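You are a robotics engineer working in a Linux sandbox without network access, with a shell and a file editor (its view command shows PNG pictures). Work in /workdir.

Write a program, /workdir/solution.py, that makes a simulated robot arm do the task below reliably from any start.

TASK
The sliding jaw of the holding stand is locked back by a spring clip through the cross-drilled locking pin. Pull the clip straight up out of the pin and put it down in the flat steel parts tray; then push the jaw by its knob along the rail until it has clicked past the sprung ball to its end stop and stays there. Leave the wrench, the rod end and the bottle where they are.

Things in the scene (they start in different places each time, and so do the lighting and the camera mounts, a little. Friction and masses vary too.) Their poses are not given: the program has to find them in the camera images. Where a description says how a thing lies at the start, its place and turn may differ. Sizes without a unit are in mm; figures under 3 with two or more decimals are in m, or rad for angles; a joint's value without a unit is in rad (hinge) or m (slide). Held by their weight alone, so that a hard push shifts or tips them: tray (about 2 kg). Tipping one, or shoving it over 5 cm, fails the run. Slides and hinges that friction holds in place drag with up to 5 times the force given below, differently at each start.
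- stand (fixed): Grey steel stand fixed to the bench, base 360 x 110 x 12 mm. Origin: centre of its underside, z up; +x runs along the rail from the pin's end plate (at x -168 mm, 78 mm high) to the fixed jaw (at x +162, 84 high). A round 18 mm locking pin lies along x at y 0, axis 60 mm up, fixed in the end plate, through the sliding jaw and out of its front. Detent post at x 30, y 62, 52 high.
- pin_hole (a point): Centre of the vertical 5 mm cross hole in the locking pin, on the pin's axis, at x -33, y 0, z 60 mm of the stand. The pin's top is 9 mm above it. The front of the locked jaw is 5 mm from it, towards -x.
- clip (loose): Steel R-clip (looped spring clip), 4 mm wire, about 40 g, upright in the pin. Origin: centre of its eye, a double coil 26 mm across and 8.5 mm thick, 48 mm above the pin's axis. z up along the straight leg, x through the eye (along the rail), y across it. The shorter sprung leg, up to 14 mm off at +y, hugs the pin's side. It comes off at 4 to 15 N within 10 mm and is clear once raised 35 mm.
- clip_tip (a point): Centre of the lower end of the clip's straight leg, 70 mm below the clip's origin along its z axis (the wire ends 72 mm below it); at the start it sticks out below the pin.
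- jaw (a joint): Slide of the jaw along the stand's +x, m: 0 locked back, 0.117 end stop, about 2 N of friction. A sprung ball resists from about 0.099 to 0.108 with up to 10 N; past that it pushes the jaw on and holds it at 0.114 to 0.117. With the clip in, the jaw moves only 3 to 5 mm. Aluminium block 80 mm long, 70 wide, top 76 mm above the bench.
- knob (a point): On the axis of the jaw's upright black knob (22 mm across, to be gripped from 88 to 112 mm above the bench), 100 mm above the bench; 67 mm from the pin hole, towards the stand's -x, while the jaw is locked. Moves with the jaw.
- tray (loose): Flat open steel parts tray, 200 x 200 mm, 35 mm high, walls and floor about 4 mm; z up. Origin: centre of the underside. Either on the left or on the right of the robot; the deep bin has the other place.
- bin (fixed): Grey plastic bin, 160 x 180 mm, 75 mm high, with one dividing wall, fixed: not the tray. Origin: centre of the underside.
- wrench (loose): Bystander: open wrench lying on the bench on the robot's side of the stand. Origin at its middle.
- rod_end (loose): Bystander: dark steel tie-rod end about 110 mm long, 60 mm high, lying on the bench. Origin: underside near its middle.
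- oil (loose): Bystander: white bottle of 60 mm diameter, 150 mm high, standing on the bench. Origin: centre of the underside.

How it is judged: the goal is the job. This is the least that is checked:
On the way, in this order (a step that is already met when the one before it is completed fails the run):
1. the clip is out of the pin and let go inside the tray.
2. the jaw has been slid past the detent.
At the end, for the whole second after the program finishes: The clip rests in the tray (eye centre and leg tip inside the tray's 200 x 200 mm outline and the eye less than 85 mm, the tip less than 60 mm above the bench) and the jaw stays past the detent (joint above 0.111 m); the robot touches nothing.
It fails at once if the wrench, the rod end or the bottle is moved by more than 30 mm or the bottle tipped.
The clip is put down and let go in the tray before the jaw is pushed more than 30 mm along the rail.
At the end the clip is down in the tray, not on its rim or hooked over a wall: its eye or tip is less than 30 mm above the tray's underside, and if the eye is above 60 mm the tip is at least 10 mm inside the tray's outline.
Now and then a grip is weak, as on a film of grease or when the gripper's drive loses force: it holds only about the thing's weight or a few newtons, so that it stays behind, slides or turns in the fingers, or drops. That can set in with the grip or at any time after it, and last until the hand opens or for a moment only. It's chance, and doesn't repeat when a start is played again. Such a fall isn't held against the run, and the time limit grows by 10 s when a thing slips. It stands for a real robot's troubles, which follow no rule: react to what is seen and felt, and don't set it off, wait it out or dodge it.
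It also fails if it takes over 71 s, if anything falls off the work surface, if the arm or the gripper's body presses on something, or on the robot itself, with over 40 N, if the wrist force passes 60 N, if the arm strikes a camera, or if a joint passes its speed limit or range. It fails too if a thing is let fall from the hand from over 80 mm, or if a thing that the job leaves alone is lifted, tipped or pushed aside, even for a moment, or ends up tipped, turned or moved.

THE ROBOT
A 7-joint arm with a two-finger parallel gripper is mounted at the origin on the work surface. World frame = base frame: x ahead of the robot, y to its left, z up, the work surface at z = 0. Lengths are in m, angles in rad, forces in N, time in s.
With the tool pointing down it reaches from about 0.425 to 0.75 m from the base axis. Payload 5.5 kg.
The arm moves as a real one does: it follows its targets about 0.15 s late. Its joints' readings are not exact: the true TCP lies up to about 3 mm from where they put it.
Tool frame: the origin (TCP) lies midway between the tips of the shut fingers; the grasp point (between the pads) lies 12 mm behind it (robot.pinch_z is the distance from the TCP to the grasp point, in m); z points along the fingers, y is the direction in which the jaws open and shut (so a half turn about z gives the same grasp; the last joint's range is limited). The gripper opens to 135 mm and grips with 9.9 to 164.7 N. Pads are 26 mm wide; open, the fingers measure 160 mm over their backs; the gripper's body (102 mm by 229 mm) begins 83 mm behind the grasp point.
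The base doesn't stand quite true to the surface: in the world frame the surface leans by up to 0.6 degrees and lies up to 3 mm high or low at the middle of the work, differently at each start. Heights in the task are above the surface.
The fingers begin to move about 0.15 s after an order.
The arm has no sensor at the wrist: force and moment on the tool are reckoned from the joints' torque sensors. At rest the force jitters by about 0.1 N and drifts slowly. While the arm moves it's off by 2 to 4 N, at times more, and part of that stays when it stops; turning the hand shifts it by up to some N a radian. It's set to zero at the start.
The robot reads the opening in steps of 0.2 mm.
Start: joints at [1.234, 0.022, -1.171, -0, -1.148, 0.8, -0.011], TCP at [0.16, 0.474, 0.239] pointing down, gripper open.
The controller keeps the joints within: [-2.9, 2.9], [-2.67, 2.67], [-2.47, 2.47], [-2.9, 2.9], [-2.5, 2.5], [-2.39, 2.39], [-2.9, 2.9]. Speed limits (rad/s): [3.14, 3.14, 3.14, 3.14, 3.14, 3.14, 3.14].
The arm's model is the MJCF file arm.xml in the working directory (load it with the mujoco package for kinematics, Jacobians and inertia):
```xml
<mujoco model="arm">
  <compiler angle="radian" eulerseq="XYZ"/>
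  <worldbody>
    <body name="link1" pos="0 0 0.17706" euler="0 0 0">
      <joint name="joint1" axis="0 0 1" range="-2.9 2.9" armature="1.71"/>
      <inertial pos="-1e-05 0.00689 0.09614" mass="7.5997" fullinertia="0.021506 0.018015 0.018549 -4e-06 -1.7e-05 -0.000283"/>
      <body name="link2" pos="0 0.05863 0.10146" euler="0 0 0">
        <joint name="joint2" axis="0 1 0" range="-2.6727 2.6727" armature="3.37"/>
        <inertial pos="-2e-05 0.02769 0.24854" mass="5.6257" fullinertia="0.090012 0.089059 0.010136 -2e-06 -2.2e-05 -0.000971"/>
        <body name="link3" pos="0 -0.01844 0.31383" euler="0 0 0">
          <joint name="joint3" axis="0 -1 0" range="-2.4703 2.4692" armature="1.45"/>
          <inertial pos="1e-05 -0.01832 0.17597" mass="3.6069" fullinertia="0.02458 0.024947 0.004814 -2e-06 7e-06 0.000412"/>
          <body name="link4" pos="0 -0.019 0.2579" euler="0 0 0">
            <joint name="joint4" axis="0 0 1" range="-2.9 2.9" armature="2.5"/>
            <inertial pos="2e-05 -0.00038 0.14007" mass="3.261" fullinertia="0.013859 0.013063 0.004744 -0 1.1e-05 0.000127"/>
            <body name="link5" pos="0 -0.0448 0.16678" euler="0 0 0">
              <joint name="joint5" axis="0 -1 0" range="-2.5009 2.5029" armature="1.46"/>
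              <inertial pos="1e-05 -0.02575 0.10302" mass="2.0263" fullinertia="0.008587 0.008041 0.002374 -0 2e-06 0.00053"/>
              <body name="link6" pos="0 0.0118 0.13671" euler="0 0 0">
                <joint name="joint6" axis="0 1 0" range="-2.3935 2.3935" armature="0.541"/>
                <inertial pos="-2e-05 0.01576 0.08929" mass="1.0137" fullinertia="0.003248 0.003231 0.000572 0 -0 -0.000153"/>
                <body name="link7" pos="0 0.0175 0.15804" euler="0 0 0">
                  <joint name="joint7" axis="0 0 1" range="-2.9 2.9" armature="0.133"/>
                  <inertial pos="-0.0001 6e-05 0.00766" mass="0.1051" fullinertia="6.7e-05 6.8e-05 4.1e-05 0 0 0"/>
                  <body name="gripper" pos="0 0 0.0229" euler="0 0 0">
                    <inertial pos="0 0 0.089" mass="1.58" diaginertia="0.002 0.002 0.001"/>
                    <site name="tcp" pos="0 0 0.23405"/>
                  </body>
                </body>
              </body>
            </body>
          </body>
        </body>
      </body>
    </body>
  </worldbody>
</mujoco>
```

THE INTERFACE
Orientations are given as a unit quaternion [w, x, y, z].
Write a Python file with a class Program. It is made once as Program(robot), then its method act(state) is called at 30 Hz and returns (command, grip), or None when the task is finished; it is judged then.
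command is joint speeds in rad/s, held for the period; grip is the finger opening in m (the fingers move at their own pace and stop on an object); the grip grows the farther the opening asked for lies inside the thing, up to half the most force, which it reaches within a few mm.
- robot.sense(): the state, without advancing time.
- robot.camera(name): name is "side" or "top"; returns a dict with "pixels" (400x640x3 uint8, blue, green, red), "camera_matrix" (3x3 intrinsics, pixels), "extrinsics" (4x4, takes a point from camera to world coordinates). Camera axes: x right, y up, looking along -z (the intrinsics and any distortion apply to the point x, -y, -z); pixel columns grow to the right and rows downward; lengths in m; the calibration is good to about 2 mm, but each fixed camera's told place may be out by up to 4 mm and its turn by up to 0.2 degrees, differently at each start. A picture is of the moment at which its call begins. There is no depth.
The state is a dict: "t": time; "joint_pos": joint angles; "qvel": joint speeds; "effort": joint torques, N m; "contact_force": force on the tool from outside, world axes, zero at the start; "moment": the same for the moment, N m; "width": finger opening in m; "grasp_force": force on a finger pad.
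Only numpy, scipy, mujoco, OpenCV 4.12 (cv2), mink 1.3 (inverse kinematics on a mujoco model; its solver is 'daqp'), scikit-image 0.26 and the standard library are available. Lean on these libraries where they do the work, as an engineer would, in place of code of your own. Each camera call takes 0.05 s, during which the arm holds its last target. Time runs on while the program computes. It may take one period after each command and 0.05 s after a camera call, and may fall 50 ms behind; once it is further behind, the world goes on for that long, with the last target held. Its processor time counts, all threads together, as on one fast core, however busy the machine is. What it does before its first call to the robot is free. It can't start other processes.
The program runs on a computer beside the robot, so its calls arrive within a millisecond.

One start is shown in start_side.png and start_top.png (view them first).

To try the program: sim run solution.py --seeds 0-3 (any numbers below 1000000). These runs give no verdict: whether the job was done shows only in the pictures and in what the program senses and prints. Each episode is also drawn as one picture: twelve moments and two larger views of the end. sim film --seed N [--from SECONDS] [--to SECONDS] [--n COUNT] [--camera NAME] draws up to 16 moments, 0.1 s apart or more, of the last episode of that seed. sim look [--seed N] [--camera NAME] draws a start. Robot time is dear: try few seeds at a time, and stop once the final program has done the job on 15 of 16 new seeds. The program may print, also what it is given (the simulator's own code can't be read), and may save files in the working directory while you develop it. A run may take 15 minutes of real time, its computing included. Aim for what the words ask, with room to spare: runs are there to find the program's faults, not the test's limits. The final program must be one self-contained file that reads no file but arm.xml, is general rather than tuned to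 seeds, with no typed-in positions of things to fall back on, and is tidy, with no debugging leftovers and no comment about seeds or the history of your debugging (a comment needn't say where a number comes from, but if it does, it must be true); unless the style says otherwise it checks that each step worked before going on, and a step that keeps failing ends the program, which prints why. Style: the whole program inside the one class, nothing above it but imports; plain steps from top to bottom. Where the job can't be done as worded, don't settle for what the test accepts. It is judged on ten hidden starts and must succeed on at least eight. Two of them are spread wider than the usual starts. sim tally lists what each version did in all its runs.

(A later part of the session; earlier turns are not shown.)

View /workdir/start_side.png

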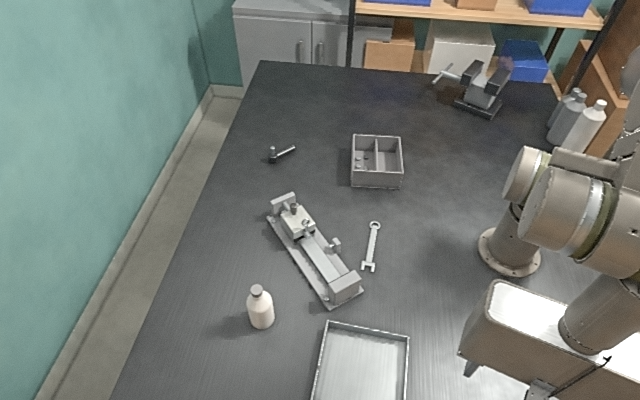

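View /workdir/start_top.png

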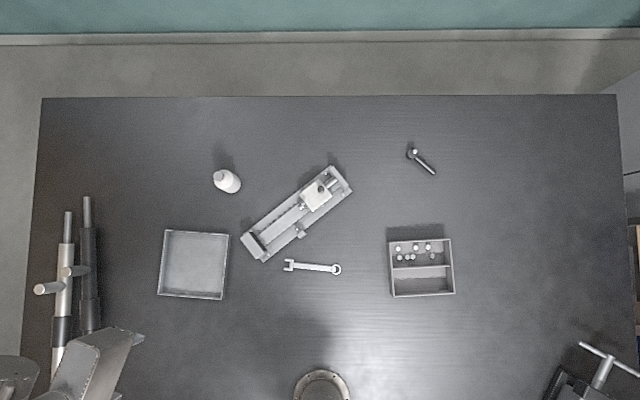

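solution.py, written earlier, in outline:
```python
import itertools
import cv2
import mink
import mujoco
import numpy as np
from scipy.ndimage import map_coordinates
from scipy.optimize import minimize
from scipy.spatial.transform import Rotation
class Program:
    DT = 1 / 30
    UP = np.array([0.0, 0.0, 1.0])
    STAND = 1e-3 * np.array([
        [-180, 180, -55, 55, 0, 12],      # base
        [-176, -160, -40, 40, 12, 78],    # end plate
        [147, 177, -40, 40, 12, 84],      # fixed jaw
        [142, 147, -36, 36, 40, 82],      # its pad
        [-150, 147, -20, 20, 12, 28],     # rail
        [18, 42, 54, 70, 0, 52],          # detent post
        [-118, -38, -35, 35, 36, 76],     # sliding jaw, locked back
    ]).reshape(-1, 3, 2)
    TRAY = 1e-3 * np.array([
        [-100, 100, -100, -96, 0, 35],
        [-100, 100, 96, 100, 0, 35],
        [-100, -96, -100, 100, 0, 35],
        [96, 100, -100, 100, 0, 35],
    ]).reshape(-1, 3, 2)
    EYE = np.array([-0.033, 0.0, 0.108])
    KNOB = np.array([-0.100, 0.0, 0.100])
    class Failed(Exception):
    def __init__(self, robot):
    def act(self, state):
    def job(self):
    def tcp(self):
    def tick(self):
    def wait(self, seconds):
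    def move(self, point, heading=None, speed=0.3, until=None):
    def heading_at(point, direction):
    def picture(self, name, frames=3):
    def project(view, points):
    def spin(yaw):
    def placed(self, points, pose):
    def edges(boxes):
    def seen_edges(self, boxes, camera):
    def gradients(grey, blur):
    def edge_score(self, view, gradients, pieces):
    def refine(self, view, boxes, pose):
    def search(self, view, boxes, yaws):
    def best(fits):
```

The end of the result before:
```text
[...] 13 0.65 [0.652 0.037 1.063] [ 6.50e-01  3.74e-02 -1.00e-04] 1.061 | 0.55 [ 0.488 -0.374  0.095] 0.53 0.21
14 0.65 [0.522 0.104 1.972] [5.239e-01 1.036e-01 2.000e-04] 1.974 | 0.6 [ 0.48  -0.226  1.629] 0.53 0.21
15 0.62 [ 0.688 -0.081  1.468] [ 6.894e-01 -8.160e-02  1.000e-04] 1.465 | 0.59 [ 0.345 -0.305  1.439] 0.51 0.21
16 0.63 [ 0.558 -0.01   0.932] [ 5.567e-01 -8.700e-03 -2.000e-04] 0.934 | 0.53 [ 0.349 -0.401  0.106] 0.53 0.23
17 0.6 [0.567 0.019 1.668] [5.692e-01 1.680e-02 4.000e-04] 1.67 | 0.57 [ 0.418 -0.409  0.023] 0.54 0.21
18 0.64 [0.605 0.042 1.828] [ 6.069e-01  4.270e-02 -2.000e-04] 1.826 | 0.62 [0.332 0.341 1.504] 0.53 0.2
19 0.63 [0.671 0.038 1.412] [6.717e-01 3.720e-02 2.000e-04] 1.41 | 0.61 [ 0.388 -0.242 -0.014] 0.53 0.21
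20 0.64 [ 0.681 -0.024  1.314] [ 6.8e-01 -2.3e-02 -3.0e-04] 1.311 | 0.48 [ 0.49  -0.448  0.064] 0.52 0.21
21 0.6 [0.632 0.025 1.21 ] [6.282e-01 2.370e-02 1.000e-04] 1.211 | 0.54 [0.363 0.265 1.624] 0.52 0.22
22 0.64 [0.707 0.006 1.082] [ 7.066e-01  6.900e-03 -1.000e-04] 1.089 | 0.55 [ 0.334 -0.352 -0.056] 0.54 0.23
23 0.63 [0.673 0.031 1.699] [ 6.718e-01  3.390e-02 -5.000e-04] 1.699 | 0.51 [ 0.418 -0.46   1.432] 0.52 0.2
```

```bash
cd /workdir; cat > dev/v1.py <<'E'
import sys,pickle,time; sys.path.insert(0,'/workdir')
import numpy as np
import solution
class Program(solution.Program):
    def __init__(s,r):
        s.log=[];s.marks=[];s.pics={};super().__init__(r)
    def act(s,st):
        o=super().act(st)
        s.log.append(dict(st,goal=s.goal.copy(),tcp=s.tcp(),grip=s.grip,q=s.target.q.copy()))
        if o is None: pickle.dump(dict(log=s.log,marks=s.marks,pics=s.pics,yaw=s.yaw),open(f'data/log{time.time():.0f}.pkl','wb'))
        return o
    def m(s,n): s.marks.append((n,s.state['t']));print(n,round(s.state['t'],2),s.state['width'],s.state['contact_force'].round(1),((s.tcp()-s.goal)*1e3).round(1))
    def F(s): return s.state['contact_force']
    def close(s,ax,size):
        yield from s.wait(.4); f0=s.F()
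        while s.grip>size-.005:
            f=(s.F()-f0)@ax
            if abs(f)<3: s.grip-=.015*s.DT
            s.goal=s.goal+ax*np.clip((f-np.clip(f,-1,1))*.0005,-.008,.008)*s.DT
            yield from s.tick()
        yield from s.wait(.5)
    def snap(s,k): s.pics[k]=(s.picture('top'),s.picture('side'))
    def job(s):
        top,side=s.picture('top'),s.picture('side');s.pics['start']=(top,side)
        o,yaw=s.locate_stand(top,side);s.yaw=yaw;sc,tr=s.search(top,s.TRAY,np.radians(np.arange(0,90,4)))
        R=s.spin(yaw);ax=R[:,0];U=s.UP;home=s.goal.copy();h0=s.heading
        eye=o+R@s.EYE-.014*U;h=s.heading_at(eye,yaw);s.grip=.036
        yield from s.move(eye+.12*U,h);s.m('above')
        yield from s.move(eye,speed=.1);s.m('down')
        yield from s.close(ax,.0085);s.m('closed')
        yield from s.move(s.goal+.045*U,speed=.03);s.m('pulled')
        yield from s.move(s.goal+.09*U);yield from s.wait(.4);s.m('up');s.snap('up')
        t=np.array([tr[0],tr[1],s.goal[2]])
        yield from s.move(t,s.heading_at(t,yaw));s.m('tray')
        yield from s.move(np.array([tr[0],tr[1],.078]));yield from s.wait(.4);s.m('low');f0=s.F()
        while s.goal[2]>.05 and (s.F()-f0)[2]<5:
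            s.goal=s.goal-U*.012*s.DT;yield from s.tick()
        print(s.tcp());yield from s.wait(.4);s.m('touch');s.grip=.06;yield from s.wait(.8);s.m('open')
        yield from s.move(t);s.grip=.05
        knob=o+R@s.KNOB-.01*U
        yield from s.move(knob+.12*U,h);s.m('above knob');s.snap('dropped')
        yield from s.move(knob,speed=.1);s.m('down')
        yield from s.close(ax,.022);s.m('closed');f0=s.F();p0=s.tcp()
        yield from s.move(s.goal+ax*.092,speed=.05);s.m('pushed')
        while (s.goal-p0)@ax<.125 and -(s.F()-f0)@ax<28:
            s.goal=s.goal+ax*.01*s.DT;yield from s.tick()
        yield from s.wait(.4);s.m('stop');print((s.tcp()-p0)@ax)
        s.grip=.05;yield from s.wait(.7)
        yield from s.move(s.goal+.12*U);yield from s.move(home,h0);yield from s.wait(.3);s.snap('end')
E
cat > dev/plot.py <<'E'
import sys,pickle,glob,numpy as np,cv2
f=sorted(glob.glob('data/log*.pkl'))[int(sys.argv[1])];d=pickle.load(open(f,'rb'));L=d['log']
a=d['yaw'];R=np.array([[np.cos(a),-np.sin(a),0],[np.sin(a),np.cos(a),0],[0,0,1]])
g=lambda k:np.array([l[k] for l in L]);t=g('t')
t0,t1=(float(sys.argv[2]),float(sys.argv[3])) if len(sys.argv)>2 else (0,t[-1]);m=(t>=t0)&(t<=t1)
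P=[('F',g('contact_force')@R),('M',g('moment')@R),('tcp-goal',(g('tcp')-g('goal'))@R*1e3),('tcp',(g('tcp')-g('tcp')[m][0])@R*1e3),('w',np.c_[g('width'),g('grip')]*1e3),('gf',g('grasp_force')[:,None])]
H=260;W=1800;im=np.full((H*len(P),W,3),255,np.uint8);X=lambda t:60+(t-t0)/(t1-t0)*(W-70)
for k,(n,y) in enumerate(P):
    y=y[m];lo,hi=y.min(),y.max()+1e-6
    if n=='tcp-goal':lo,hi=max(lo,-5),min(hi,5);y=y.clip(lo,hi)
    Y=lambda v:k*H+H-15-(v-lo)/(hi-lo)*(H-30)
    for v in np.linspace(lo,hi,6):cv2.line(im,(60,int(Y(v))),(W,int(Y(v))),(220,)*3);cv2.putText(im,f'{v:.1f}',(0,int(Y(v))),0,.45,0)
    for j in range(y.shape[1]):cv2.polylines(im,[np.c_[X(t[m]),Y(y[:,j])].astype(np.int32)],False,[(0,0,255),(0,160,0),(255,0,0)][j])
    cv2.putText(im,n,(70,k*H+30),0,.7,0)
for n,tt in d['marks']:cv2.line(im,(int(X(tt)),0),(int(X(tt)),9999),(150,)*3);cv2.putText(im,f'{n} {tt:.1f}',(int(X(tt)),12+int(tt*37)%50),0,.45,0)
cv2.imwrite('/tmp/p.png',im)
E
time sim run dev/v1.py --seeds 0-1; python dev/plot.py -1
```

View /tmp/p.png

```text
seed 0: ran (34.35 s, 0.92 s of it while the program computed)
  peaks (forces smoothed over 0.04 s; joint_speed as a share of its limit): {'wrist_N': 51.24, 'joint_speed': 0.38}
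  printed:
    above 3.58 0.036036 [ 3.4 -8.8 -0.6] [-2.6  2.2  1.7]
    down 4.78 0.036036 [  3.8 -10.3  -1.8] [-0.4  0.1  2. ]
    closed 7.85 0.007488 [  3.9 -10.1  -1.1] [ 0.5 -0.5  0.7]
    pulled 9.35 0.007488 [  4.5 -10.7  -0.6] [ 0.6 -0.5  0. ]
    up 10.18 0.007488 [  5.5 -10.6   0.9] [-0.6 -0.4  1.4]
    tray 12.18 0.007488 [ 5.  -9.2 -2.6] [ 1.7 -5.   0.9]
    low 13.15 0.007488 [  6.7 -10.6  -0.4] [0.8 0.3 2.3]
    [0.42819968 0.42482775 0.06462848]
    touch 14.88 0.007488 [  2.2 -12.2  15. ] [0.5 0.8 2.1]
    open 15.68 0.06006 [  3.9 -11.1   0.3] [0.2 0.5 0.4]
    above knob 18.15 0.050076 [  7.1 -10.   -0.3] [-2.7  4.   0.7]
    down 19.65 0.050076 [ 6.5 -8.   0.3] [ 0.3 -0.8  4.3]
    closed 23.28 0.020904 [ 2.7 -9.7  8.7] [0.7 0.3 0. ]
    pushed 25.12 0.020904 [-13.  -10.5  37. ] [-2.3 -4.9  0.2]
    stop 28.88 0.020904 [-18.7 -27.7  41.5] [-3.7 -7.   0.3]
    0.11720575780911682
seed 1: ran (36.23 s, 0.92 s of it while the program computed)
  peaks (forces smoothed over 0.04 s; joint_speed as a share of its limit): {'wrist_N': 36.77, 'joint_speed': 0.43}
  printed:
    above 3.12 0.036036 [-4.   0.8  0.1] [-3.5  4.   0.9]
    down 4.33 0.036036 [-5.4  1.3 -1.3] [0.6 0.1 4.7]
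    closed 9.12 0.007488 [-0.2  0.8  6. ] [-0.3 -0.4 -1. ]
    pulled 10.62 0.007488 [-2.7  0.3 -0.5] [ 0.6  0.1 -0.1]
    up 11.46 0.007488 [-3.5 -1.  -0.9] [0.3 0.1 1.2]
    tray 12.99 0.007488 [-3.5 -2.5 -0.8] [ 0.3 11.2 -0. ]
    low 13.99 0.007488 [-3.5  1.6 -2.3] [ 0.6 -0.2  2. ]
    [ 0.4102596  -0.35142108  0.06319518]
    touch 15.82 0.007488 [-6.5  2.  12.4] [ 0.7 -0.5  1.8]
    open 16.62 0.06006 [-5.1  0.1 -0.5] [ 0.4 -0.2  0.3]
    above knob 18.29 0.050076 [-2.6  0.6 -0.4] [ -8.7 -11.7   0.7]
    down 19.79 0.050076 [-5.4 -1.3 -1. ] [1.  0.1 4.8]
    closed 25.86 0.020904 [ 1.2  0.7 -9.9] [0.6 0.3 0.3]
    pushed 27.69 0.020904 [  0.6  -7.3 -14.5] [ 2.5 -4.5  0.6]
    stop 31.36 0.020748 [  6.2 -30.7 -15.7] [ 3.2 -6.4  0.7]
    0.11752851658710851
seed 0 drawn, picture: /workdir/pics/film_26_0.png
seed 1 drawn, picture: /workdir/pics/film_26_1.png
2 run

real	0m45.536s
user	0m0.022s
sys	0m0.005s
```

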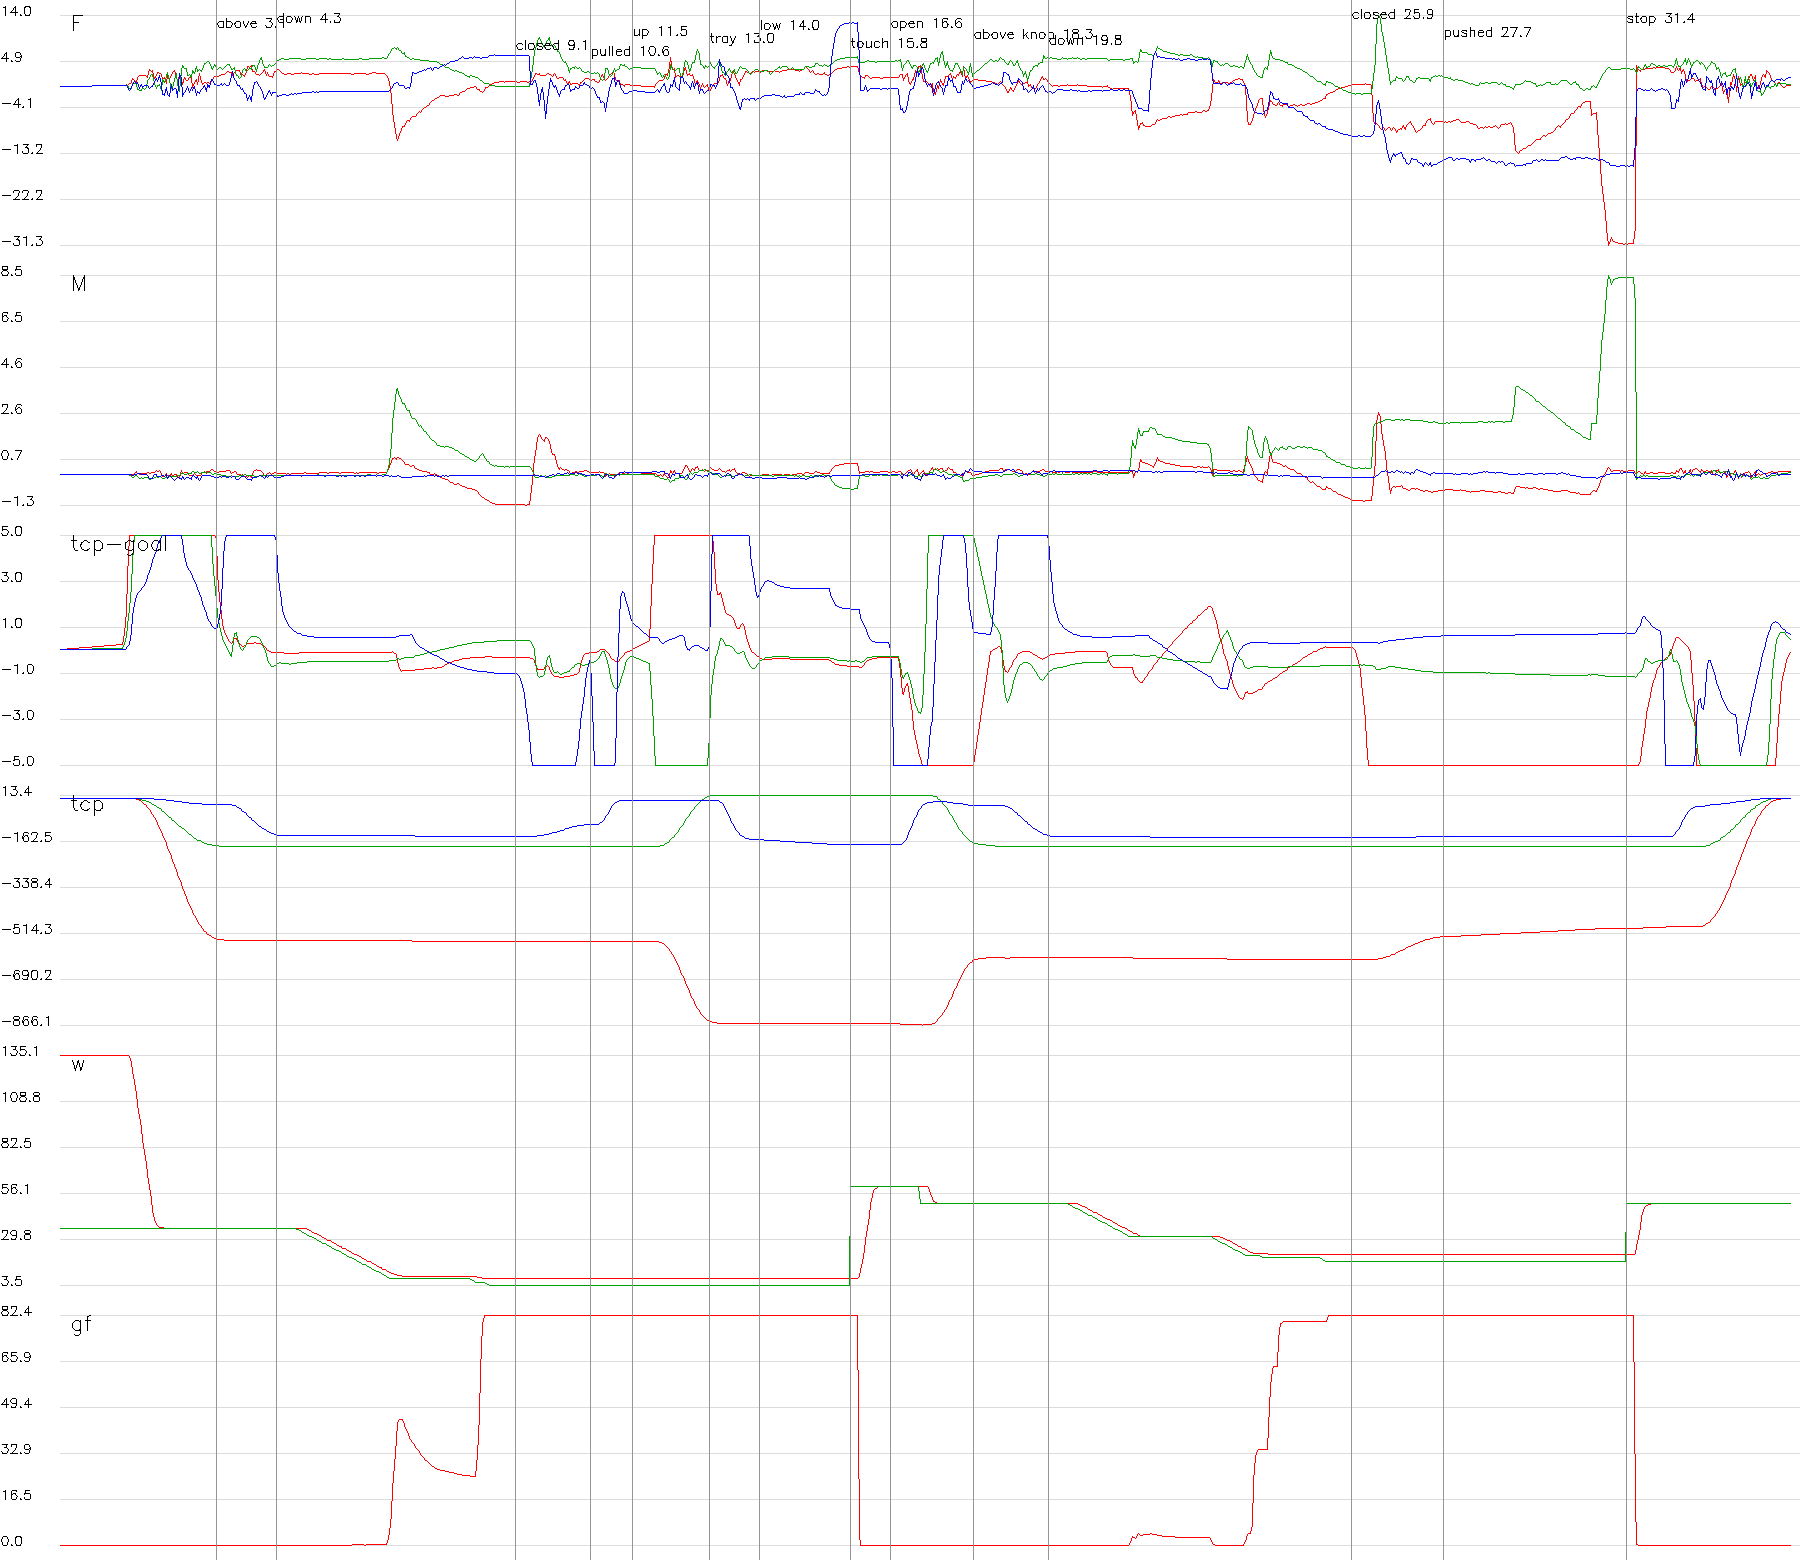

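View /workdir/pics/film_26_0.png

```bash
cd /workdir; sim film --seed 0 --from 14.6 --to 16.4 --n 12; python dev/plot.py -2; python -c "
import pickle,glob,cv2,numpy as np
r=[]
for f in sorted(glob.glob('data/log*')):
  d=pickle.load(open(f,'rb'))['pics']
  r+=[cv2.hconcat([d[k][j]['grey'].astype(np.uint8) for k in ('up','dropped','end')]) for j in (0,1)]
cv2.imwrite('/tmp/a.png',cv2.vconcat(r))"
```

View /tmp/a.png

View /tmp/p.png

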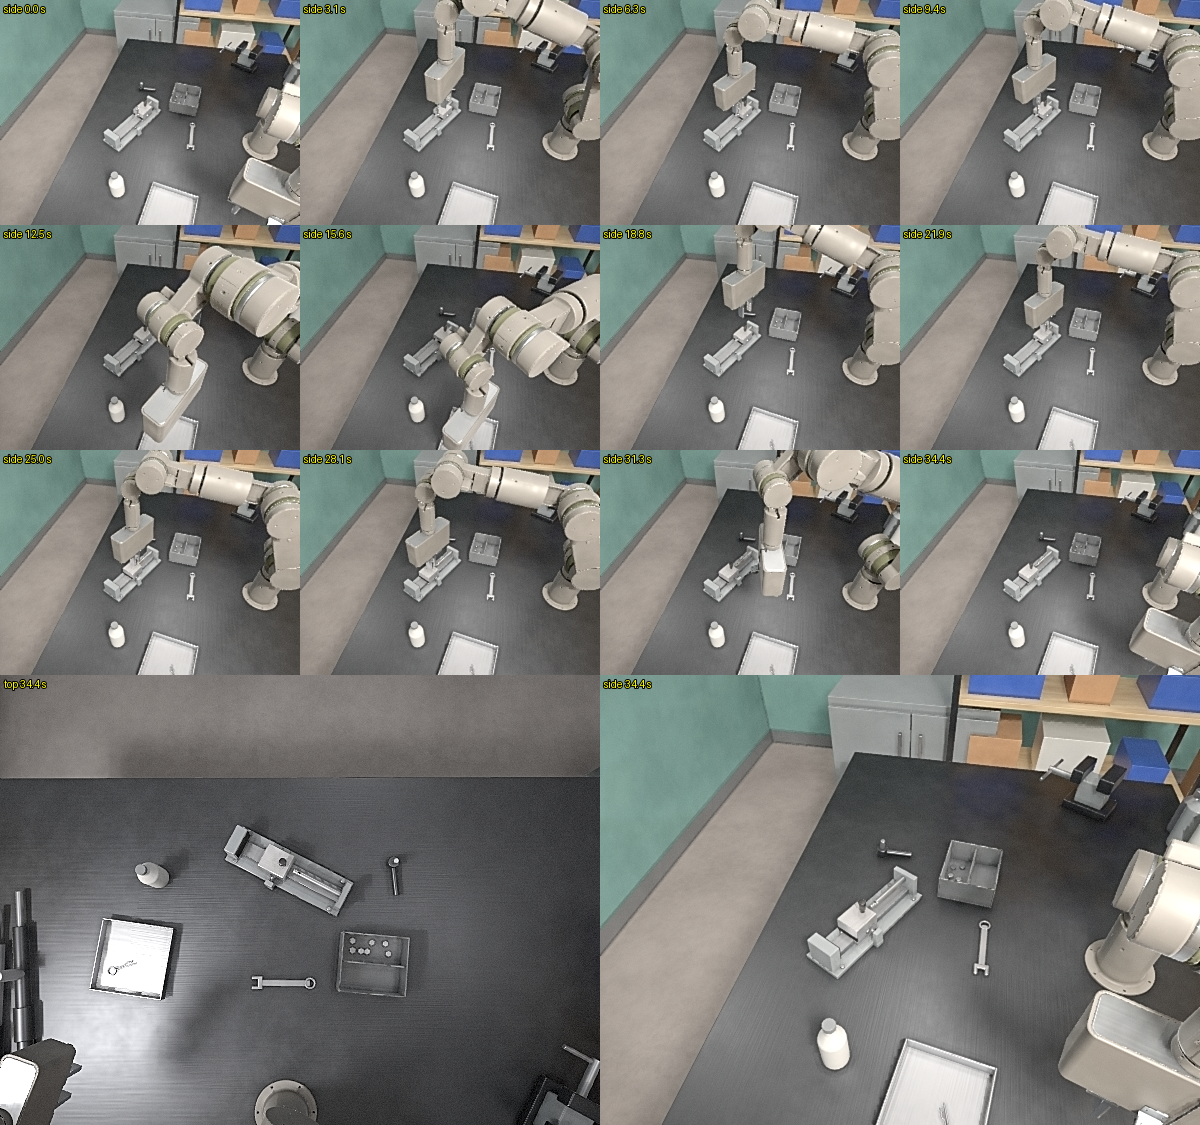

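```text
picture: /workdir/pics/part_0_0.png
```

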